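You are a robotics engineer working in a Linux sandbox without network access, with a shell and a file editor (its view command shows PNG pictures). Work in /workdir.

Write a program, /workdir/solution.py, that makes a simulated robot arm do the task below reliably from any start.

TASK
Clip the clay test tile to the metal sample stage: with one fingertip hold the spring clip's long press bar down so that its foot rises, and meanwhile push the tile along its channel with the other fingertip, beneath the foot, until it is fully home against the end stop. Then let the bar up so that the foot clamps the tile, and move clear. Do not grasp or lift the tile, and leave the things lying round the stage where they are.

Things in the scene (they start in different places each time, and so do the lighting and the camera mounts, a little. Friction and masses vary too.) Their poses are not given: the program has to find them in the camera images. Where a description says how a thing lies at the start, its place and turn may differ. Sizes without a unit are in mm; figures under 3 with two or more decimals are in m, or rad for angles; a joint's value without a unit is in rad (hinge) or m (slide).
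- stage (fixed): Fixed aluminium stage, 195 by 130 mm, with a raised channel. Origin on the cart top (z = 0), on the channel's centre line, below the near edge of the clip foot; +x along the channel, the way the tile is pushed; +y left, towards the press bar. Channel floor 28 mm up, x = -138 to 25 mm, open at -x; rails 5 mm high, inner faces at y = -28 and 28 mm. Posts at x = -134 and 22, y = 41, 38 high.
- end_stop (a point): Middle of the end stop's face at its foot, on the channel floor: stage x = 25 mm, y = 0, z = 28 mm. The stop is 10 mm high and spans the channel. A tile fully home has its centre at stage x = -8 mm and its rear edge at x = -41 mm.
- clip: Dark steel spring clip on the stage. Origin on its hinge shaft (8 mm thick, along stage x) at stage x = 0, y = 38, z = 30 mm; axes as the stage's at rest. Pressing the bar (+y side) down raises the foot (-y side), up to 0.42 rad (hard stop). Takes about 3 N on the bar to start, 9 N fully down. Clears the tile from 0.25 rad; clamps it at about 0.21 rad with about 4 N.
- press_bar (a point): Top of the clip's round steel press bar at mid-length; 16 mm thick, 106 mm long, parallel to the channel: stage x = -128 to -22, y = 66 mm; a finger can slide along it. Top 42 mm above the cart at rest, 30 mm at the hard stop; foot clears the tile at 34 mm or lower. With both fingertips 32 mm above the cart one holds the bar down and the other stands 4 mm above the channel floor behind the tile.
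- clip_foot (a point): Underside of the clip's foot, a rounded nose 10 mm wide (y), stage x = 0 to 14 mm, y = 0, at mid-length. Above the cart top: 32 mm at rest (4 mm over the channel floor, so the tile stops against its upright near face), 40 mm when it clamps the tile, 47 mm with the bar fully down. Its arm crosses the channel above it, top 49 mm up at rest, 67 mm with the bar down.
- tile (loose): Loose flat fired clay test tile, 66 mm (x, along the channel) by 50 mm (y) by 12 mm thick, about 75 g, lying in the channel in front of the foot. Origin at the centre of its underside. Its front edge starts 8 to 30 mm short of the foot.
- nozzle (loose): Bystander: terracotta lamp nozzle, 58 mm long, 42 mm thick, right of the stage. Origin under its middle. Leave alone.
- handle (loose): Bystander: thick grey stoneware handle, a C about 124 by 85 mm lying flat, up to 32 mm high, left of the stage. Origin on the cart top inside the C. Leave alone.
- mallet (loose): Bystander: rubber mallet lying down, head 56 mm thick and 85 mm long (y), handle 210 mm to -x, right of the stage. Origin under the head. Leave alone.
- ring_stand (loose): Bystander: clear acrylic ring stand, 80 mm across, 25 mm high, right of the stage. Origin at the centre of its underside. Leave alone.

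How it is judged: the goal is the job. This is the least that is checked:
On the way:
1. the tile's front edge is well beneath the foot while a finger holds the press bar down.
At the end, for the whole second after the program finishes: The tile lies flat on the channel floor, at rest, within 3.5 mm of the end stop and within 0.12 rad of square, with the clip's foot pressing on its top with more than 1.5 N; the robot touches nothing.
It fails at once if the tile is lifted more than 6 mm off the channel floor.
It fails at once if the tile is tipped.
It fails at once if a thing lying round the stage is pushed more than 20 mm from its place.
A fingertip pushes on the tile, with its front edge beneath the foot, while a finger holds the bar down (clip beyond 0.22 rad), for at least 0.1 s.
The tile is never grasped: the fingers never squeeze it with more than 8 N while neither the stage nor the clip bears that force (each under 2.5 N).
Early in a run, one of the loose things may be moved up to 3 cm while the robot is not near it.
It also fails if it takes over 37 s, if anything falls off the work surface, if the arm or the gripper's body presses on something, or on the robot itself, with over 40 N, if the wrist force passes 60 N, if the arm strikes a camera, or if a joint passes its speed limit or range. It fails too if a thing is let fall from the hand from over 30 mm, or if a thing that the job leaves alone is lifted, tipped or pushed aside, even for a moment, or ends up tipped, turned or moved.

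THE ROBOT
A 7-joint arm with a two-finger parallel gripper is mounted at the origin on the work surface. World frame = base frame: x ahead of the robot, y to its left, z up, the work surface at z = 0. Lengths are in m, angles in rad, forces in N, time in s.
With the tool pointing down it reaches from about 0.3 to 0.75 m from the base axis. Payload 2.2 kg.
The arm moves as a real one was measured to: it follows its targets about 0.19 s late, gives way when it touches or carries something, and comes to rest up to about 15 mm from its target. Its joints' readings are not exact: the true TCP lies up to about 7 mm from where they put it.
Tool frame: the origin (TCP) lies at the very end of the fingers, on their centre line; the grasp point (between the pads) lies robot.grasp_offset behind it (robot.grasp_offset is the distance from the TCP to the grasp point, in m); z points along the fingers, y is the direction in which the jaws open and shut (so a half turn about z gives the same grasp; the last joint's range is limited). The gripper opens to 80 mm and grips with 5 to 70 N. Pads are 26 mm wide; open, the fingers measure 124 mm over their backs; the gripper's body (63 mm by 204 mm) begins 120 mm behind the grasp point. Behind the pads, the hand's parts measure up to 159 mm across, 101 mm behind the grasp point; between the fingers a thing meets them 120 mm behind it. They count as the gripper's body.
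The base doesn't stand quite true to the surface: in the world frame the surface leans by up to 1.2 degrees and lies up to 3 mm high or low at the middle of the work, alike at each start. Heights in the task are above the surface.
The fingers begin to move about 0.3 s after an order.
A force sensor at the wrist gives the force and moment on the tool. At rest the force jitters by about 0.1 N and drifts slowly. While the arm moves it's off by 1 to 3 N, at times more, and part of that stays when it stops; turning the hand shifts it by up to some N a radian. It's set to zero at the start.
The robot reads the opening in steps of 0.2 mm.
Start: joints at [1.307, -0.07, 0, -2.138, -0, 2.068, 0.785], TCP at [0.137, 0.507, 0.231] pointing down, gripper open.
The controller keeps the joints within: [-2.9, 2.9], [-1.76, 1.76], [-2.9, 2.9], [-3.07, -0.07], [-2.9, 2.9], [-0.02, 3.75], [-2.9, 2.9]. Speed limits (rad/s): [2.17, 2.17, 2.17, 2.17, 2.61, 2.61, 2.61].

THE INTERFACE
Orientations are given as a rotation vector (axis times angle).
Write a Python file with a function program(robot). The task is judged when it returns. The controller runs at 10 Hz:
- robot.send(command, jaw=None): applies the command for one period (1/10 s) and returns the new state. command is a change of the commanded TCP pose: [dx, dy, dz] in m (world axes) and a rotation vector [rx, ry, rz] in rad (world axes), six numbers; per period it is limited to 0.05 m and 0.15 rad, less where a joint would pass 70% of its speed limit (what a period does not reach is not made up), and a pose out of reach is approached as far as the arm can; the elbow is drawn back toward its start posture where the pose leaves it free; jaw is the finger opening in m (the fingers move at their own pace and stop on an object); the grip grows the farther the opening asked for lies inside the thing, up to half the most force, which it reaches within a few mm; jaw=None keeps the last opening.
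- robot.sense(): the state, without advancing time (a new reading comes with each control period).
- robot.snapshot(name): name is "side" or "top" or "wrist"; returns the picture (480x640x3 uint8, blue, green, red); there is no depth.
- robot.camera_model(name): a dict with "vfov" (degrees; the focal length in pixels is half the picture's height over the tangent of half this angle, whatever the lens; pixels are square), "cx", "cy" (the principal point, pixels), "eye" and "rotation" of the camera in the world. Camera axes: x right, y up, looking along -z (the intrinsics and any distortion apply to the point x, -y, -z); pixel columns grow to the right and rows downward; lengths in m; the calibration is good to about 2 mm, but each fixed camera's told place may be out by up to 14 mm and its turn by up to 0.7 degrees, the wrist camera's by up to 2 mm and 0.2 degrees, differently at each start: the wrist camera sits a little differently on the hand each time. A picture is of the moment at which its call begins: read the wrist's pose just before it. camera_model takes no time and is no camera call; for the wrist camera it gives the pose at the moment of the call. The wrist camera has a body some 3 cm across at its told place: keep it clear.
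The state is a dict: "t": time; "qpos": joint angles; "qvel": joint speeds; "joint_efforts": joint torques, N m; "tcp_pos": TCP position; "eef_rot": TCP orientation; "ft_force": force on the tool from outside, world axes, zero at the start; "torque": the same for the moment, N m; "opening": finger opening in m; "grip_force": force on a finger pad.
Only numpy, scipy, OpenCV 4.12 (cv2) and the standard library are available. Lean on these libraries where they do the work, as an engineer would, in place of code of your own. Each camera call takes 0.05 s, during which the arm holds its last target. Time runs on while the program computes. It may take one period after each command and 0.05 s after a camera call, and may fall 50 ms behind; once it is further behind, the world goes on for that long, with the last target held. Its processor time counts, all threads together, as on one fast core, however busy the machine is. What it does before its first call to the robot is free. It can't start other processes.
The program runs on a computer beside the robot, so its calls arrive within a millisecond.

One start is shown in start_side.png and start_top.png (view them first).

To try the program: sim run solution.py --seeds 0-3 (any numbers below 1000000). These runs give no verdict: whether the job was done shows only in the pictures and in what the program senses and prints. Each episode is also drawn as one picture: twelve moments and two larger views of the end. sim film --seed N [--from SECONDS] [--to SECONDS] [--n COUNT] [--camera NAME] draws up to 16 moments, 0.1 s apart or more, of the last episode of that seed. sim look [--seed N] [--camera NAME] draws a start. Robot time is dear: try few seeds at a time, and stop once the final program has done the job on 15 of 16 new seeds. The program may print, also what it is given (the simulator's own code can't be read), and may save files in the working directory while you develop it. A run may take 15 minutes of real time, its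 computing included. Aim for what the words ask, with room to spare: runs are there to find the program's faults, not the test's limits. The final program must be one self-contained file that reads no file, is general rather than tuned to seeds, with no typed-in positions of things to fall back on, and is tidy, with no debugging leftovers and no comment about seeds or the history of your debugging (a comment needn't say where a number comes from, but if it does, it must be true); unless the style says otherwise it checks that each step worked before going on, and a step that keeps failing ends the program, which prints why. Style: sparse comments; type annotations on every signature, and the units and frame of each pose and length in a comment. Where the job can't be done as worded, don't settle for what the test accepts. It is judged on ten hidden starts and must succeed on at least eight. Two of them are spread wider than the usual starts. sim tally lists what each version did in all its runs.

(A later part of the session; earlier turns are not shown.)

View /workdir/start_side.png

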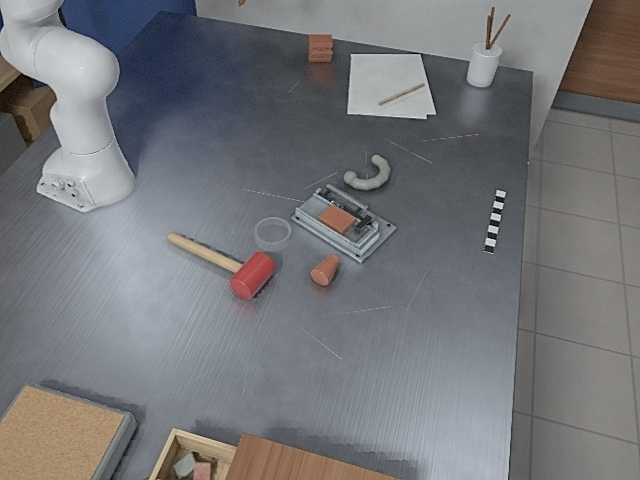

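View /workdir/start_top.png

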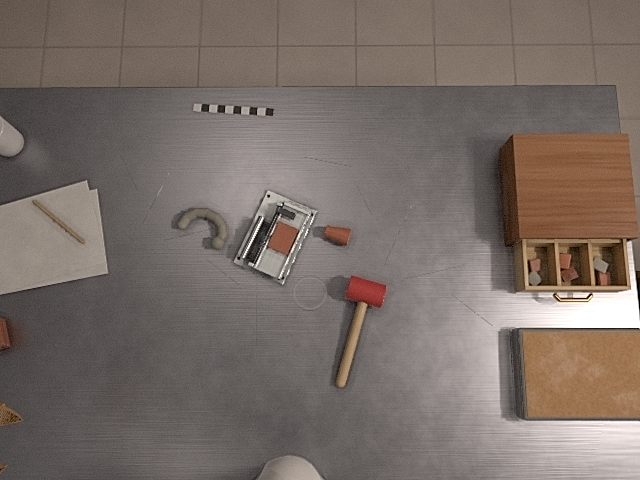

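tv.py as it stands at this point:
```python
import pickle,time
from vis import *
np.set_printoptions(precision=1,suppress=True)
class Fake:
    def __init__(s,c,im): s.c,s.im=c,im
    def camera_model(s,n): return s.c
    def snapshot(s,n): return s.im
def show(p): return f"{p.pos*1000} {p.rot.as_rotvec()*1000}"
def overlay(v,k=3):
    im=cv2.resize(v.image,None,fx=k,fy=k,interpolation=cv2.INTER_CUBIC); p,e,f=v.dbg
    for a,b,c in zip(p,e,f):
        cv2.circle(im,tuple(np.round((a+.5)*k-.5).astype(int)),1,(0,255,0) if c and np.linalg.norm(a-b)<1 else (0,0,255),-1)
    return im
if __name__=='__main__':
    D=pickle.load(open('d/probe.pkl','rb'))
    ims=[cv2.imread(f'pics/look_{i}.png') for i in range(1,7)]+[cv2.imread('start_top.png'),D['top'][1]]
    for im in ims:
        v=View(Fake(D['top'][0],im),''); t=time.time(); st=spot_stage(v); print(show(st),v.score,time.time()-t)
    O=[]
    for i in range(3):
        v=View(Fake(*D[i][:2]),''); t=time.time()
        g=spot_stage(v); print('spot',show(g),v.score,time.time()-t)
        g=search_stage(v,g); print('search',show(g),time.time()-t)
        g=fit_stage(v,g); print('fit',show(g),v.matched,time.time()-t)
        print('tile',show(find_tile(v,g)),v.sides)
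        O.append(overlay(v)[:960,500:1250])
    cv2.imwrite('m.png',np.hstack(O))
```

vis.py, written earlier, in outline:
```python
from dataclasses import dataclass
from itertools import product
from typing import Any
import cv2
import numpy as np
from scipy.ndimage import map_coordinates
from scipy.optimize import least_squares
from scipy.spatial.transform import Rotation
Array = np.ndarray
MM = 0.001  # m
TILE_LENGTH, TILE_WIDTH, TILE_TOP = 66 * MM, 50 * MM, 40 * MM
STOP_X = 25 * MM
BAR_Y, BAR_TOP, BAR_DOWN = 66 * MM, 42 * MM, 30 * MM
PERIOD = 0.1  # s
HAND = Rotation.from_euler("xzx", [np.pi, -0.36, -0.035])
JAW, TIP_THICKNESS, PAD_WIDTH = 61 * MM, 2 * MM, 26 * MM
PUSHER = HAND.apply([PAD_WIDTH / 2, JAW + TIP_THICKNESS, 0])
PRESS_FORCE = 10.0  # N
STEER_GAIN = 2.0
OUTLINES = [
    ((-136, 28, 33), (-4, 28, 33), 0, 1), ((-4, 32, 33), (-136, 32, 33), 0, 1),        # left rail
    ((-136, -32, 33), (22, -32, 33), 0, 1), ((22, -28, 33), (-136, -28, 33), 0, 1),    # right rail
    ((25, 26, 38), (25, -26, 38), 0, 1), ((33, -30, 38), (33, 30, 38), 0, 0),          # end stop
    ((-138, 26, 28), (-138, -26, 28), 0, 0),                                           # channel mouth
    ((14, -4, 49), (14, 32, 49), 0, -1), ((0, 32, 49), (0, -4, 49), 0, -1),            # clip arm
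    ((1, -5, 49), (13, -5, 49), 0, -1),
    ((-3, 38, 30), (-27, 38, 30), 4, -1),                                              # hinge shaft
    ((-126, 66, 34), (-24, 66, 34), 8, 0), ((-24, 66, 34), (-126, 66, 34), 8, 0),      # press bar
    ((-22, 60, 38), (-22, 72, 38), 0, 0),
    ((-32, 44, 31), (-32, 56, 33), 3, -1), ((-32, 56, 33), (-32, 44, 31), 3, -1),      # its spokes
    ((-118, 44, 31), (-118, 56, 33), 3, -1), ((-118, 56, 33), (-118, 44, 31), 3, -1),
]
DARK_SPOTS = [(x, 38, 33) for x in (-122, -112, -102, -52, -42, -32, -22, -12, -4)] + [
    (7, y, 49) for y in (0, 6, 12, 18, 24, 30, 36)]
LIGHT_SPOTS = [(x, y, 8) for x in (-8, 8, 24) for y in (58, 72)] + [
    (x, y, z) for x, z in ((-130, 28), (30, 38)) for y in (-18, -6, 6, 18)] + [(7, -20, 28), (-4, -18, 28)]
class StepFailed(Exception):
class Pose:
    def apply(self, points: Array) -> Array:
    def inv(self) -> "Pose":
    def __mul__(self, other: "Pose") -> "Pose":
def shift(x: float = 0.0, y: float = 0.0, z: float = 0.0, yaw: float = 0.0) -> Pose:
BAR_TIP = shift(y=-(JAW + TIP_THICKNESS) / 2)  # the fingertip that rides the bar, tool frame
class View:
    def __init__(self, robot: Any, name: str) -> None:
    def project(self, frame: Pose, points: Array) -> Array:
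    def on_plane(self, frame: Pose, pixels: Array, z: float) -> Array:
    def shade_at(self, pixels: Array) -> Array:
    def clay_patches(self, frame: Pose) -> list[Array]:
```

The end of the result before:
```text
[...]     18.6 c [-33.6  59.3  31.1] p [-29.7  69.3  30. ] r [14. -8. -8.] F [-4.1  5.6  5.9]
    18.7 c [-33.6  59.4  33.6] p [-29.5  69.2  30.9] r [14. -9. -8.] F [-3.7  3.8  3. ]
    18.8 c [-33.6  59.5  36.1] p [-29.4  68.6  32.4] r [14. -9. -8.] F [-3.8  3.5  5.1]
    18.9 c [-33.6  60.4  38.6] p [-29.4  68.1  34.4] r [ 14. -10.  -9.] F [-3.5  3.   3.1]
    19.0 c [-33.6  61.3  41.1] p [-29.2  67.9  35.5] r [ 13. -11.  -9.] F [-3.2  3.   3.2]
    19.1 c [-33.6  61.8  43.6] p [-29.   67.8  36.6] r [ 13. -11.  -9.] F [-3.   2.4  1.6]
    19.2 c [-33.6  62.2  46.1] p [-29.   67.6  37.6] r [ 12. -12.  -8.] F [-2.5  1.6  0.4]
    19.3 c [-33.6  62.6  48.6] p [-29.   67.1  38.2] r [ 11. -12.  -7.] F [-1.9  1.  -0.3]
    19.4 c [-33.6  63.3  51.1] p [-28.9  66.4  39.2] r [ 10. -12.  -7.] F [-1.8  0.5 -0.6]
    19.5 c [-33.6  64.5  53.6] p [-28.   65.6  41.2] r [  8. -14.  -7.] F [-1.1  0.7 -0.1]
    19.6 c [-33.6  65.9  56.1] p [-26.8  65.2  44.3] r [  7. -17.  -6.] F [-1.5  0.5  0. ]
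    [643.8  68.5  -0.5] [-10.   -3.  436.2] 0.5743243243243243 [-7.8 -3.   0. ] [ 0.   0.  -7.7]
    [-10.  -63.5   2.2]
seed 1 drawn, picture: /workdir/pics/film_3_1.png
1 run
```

```bash
cd /workdir; cat > he.py <<'E'
from tv import *
import vis
V=pickle.load(open('d/exp.pkl','rb'))
mount=Pose(np.array([72.836,7.75,-184.325])/1000,Rotation.from_rotvec([2.088935,2.08722,0.2634]))
v=View(Fake(*V[1]),''); st=fit_stage(v,search_stage(v,spot_stage(v)))
O=[]
full=vis.OUTLINES[:]
for i in range(1,6):
    v=View(Fake(*V[i]),'')
    vis.OUTLINES[:]=full if i not in(3,4) else full[:7]+full[10:11]
    try: s2=fit_stage(v,st); print(i,show(st.inv()*s2),v.matched)
    except Exception as e: print(i,e)
    O.append(overlay(v,2)[:800,300:950])
    print({k:V[i][0][k] for k in ('vfov','cx','cy')})
cv2.imwrite('m.png',np.vstack([np.hstack(O[:3]),np.hstack(O[3:]+[O[0]*0])]))
cv2.imwrite('m2.png',np.vstack([cv2.resize(V[i][1][235:335,190:410],None,fx=6,fy=6,interpolation=cv2.INTER_CUBIC) for i in (1,3)]))
E
python3 he.py
```

View /workdir/m.png

View /workdir/m2.png

```text
1 [-0. -0.  0.] [-0.2 -0.1  0. ] 0.7837837837837838
{'vfov': 60.971713192795306, 'cx': 320.45410281583287, 'cy': 233.4456491507336}
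2 [-0.6 -0.4  0.9] [-6.7  9.4 -0.9] 0.6018518518518519
{'vfov': 60.971713192795306, 'cx': 320.45410281583287, 'cy': 233.4456491507336}
3 only 38% of the stage's outline matches the picture
{'vfov': 60.971713192795306, 'cx': 320.45410281583287, 'cy': 233.4456491507336}
4 only 45% of the stage's outline matches the picture
{'vfov': 60.971713192795306, 'cx': 320.45410281583287, 'cy': 233.4456491507336}
5 [-0.7 -0.7 -1.3] [-6.9  7.   0.2] 0.581081081081081
{'vfov': 60.971713192795306, 'cx': 320.45410281583287, 'cy': 233.4456491507336}
```

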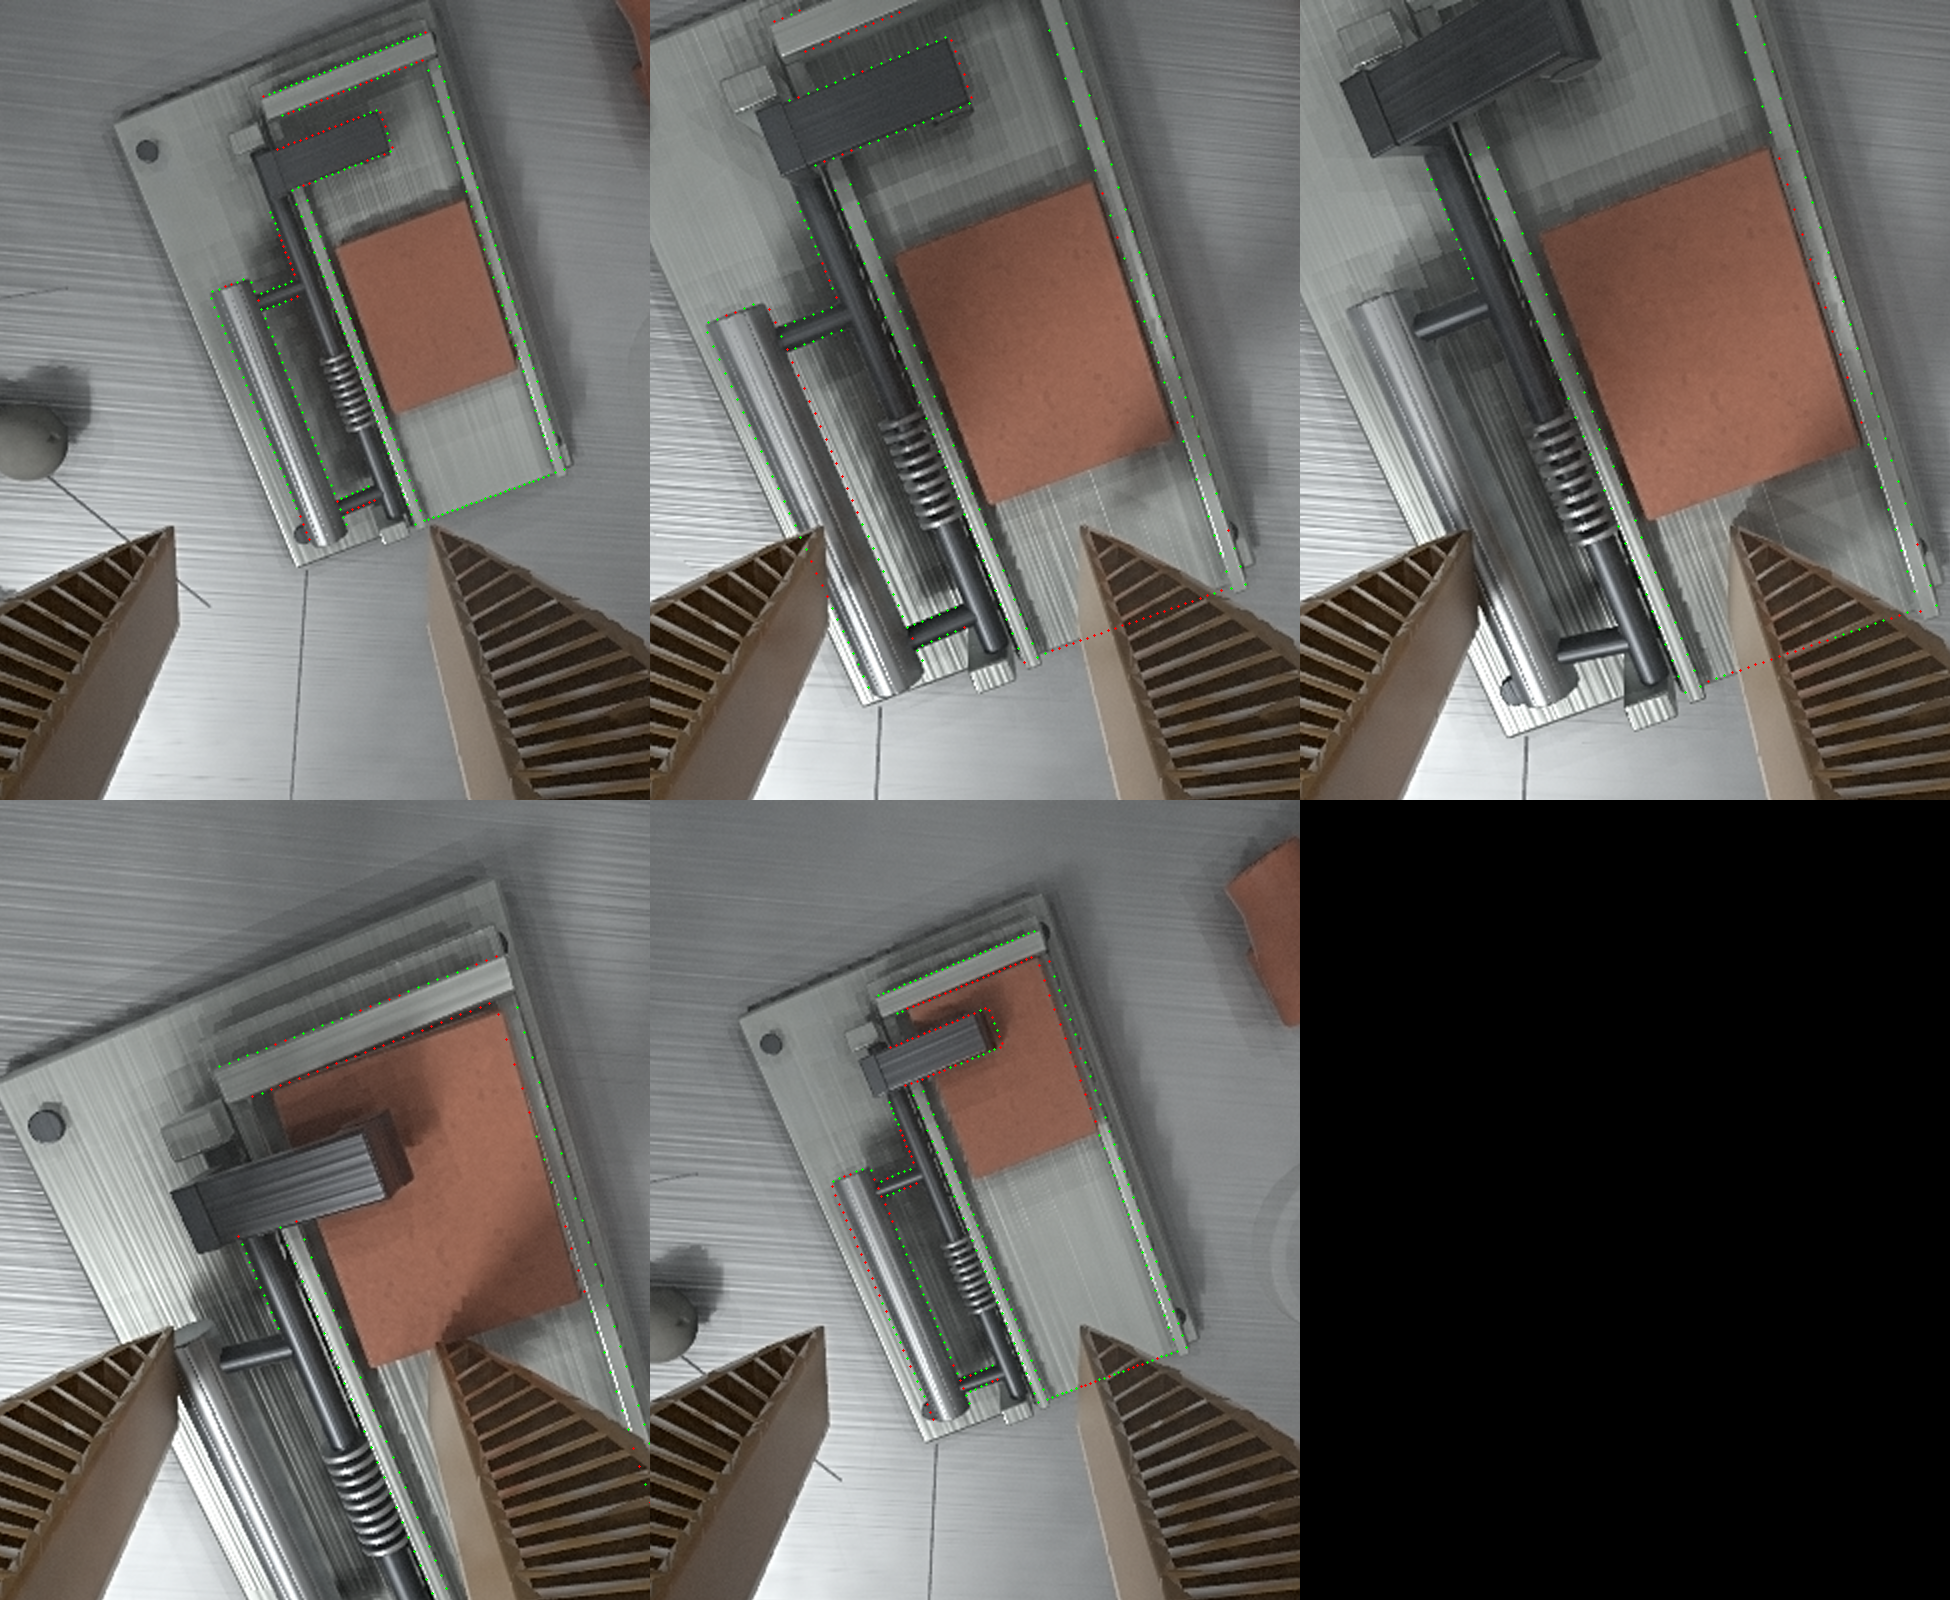

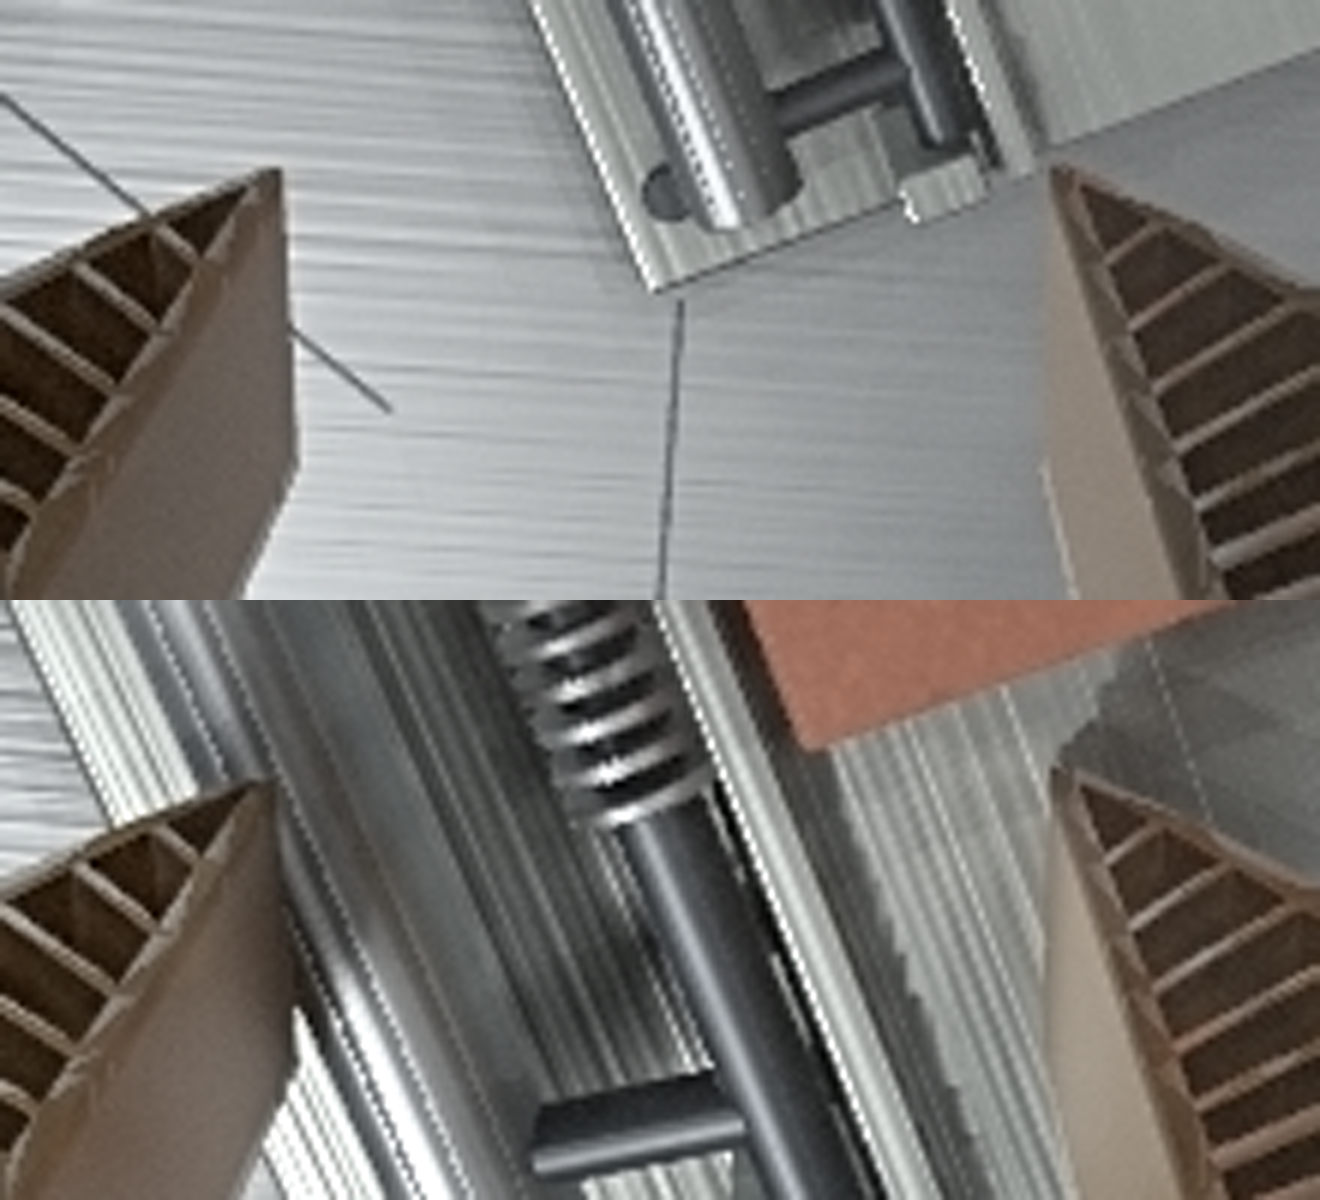

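```bash
cd /workdir; cat > ang.py <<'E'
from tv import *
import sys
V=pickle.load(open('d/exp.pkl','rb'))
v=View(Fake(*V[1]),''); st=fit_stage(v,search_stage(v,spot_stage(v)))
O=[]
for i in (2,3,4,5):
    v=View(Fake(*V[i]),''); k=5
    im=cv2.resize(v.image,None,fx=k,fy=k,interpolation=cv2.INTER_CUBIC)
    for a,c in ((0,(255,255,255)),(.21,(255,0,0)),(.3,(0,255,0)),(.36,(0,255,255)),(.42,(0,0,255))):
        P=(Rotation.from_rotvec([-a,0,0]).apply(np.array([[0,-5,49],[14,-5,49]])-[0,38,30])+[0,38,30])/1000
        p=((v.project(st,P)+.5)*k).astype(int); cv2.line(im,tuple(p[0]),tuple(p[1]),c,1)
    c=p.mean(0).astype(int); y0=max(0,c[1]-200); O.append(im[y0:y0+450,c[0]-250:c[0]+200])
cv2.imwrite('m.png',np.hstack(O))
E
python3 ang.py
```

View /workdir/m.png

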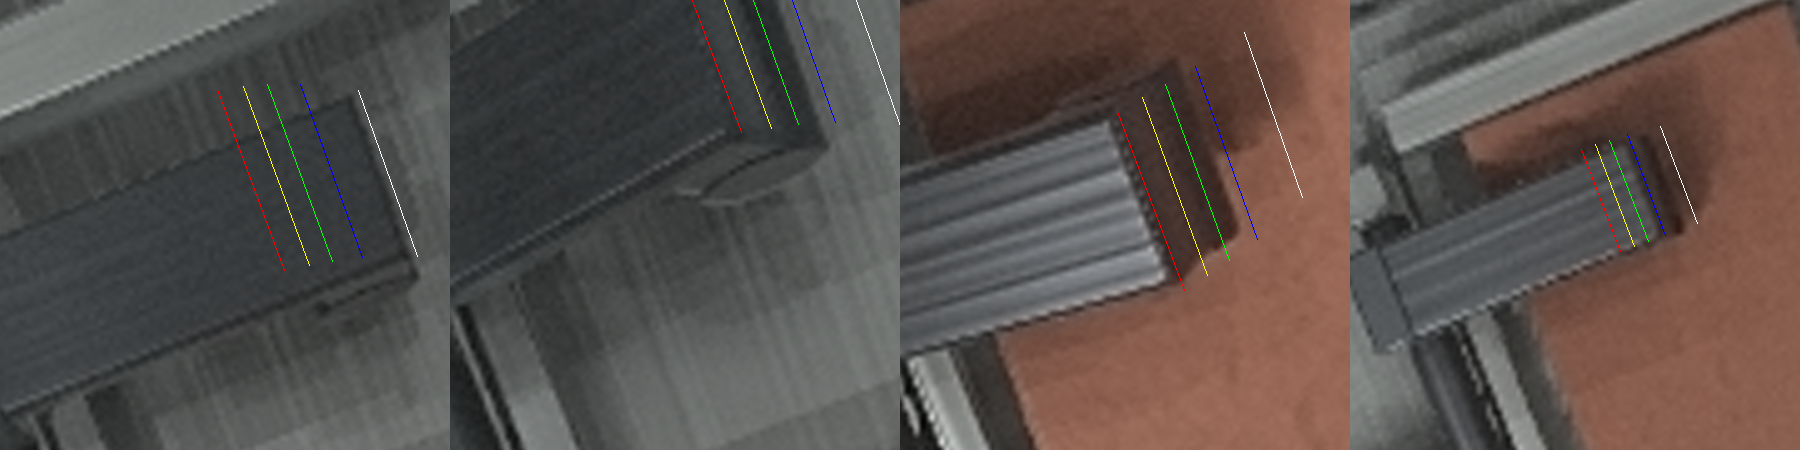

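```bash
cd /workdir; python3 - <<'E'
from tv import *
D=pickle.load(open('d/probe.pkl','rb'))
c,im,s=D[0]; v=View(Fake(c,im),''); tcp=Pose(s['tcp_pos'],Rotation.from_rotvec(s['eef_rot']))
cam=tcp.inv()*v.camera
for u in [(433,521),(350,553),(250,599),(783,521),(880,564),(1000,624),(438,522)]:
    p=(np.array(u)+.5)/2-.5; d=cam.rot.apply(np.r_[(p-v.centre)/v.focal*[1,-1],-1]); print((cam.pos+d*(0.0127-cam.pos[0])/d[0])*1000)
cv2.imwrite('m2.png',cv2.resize(im[245:335,150:450],None,fx=6,fy=6,interpolation=cv2.INTER_CUBIC))
E
```

View /workdir/m2.png

```text
[ 12.7 -41.5  -0.8]
[ 12.7 -53.7 -22.4]
[ 12.7 -63.6 -46.4]
[12.7 41.2 -0.5]
[ 12.7  56.3 -28.5]
[ 12.7  68.7 -56.6]
[ 12.7 -40.2  -1.5]
```

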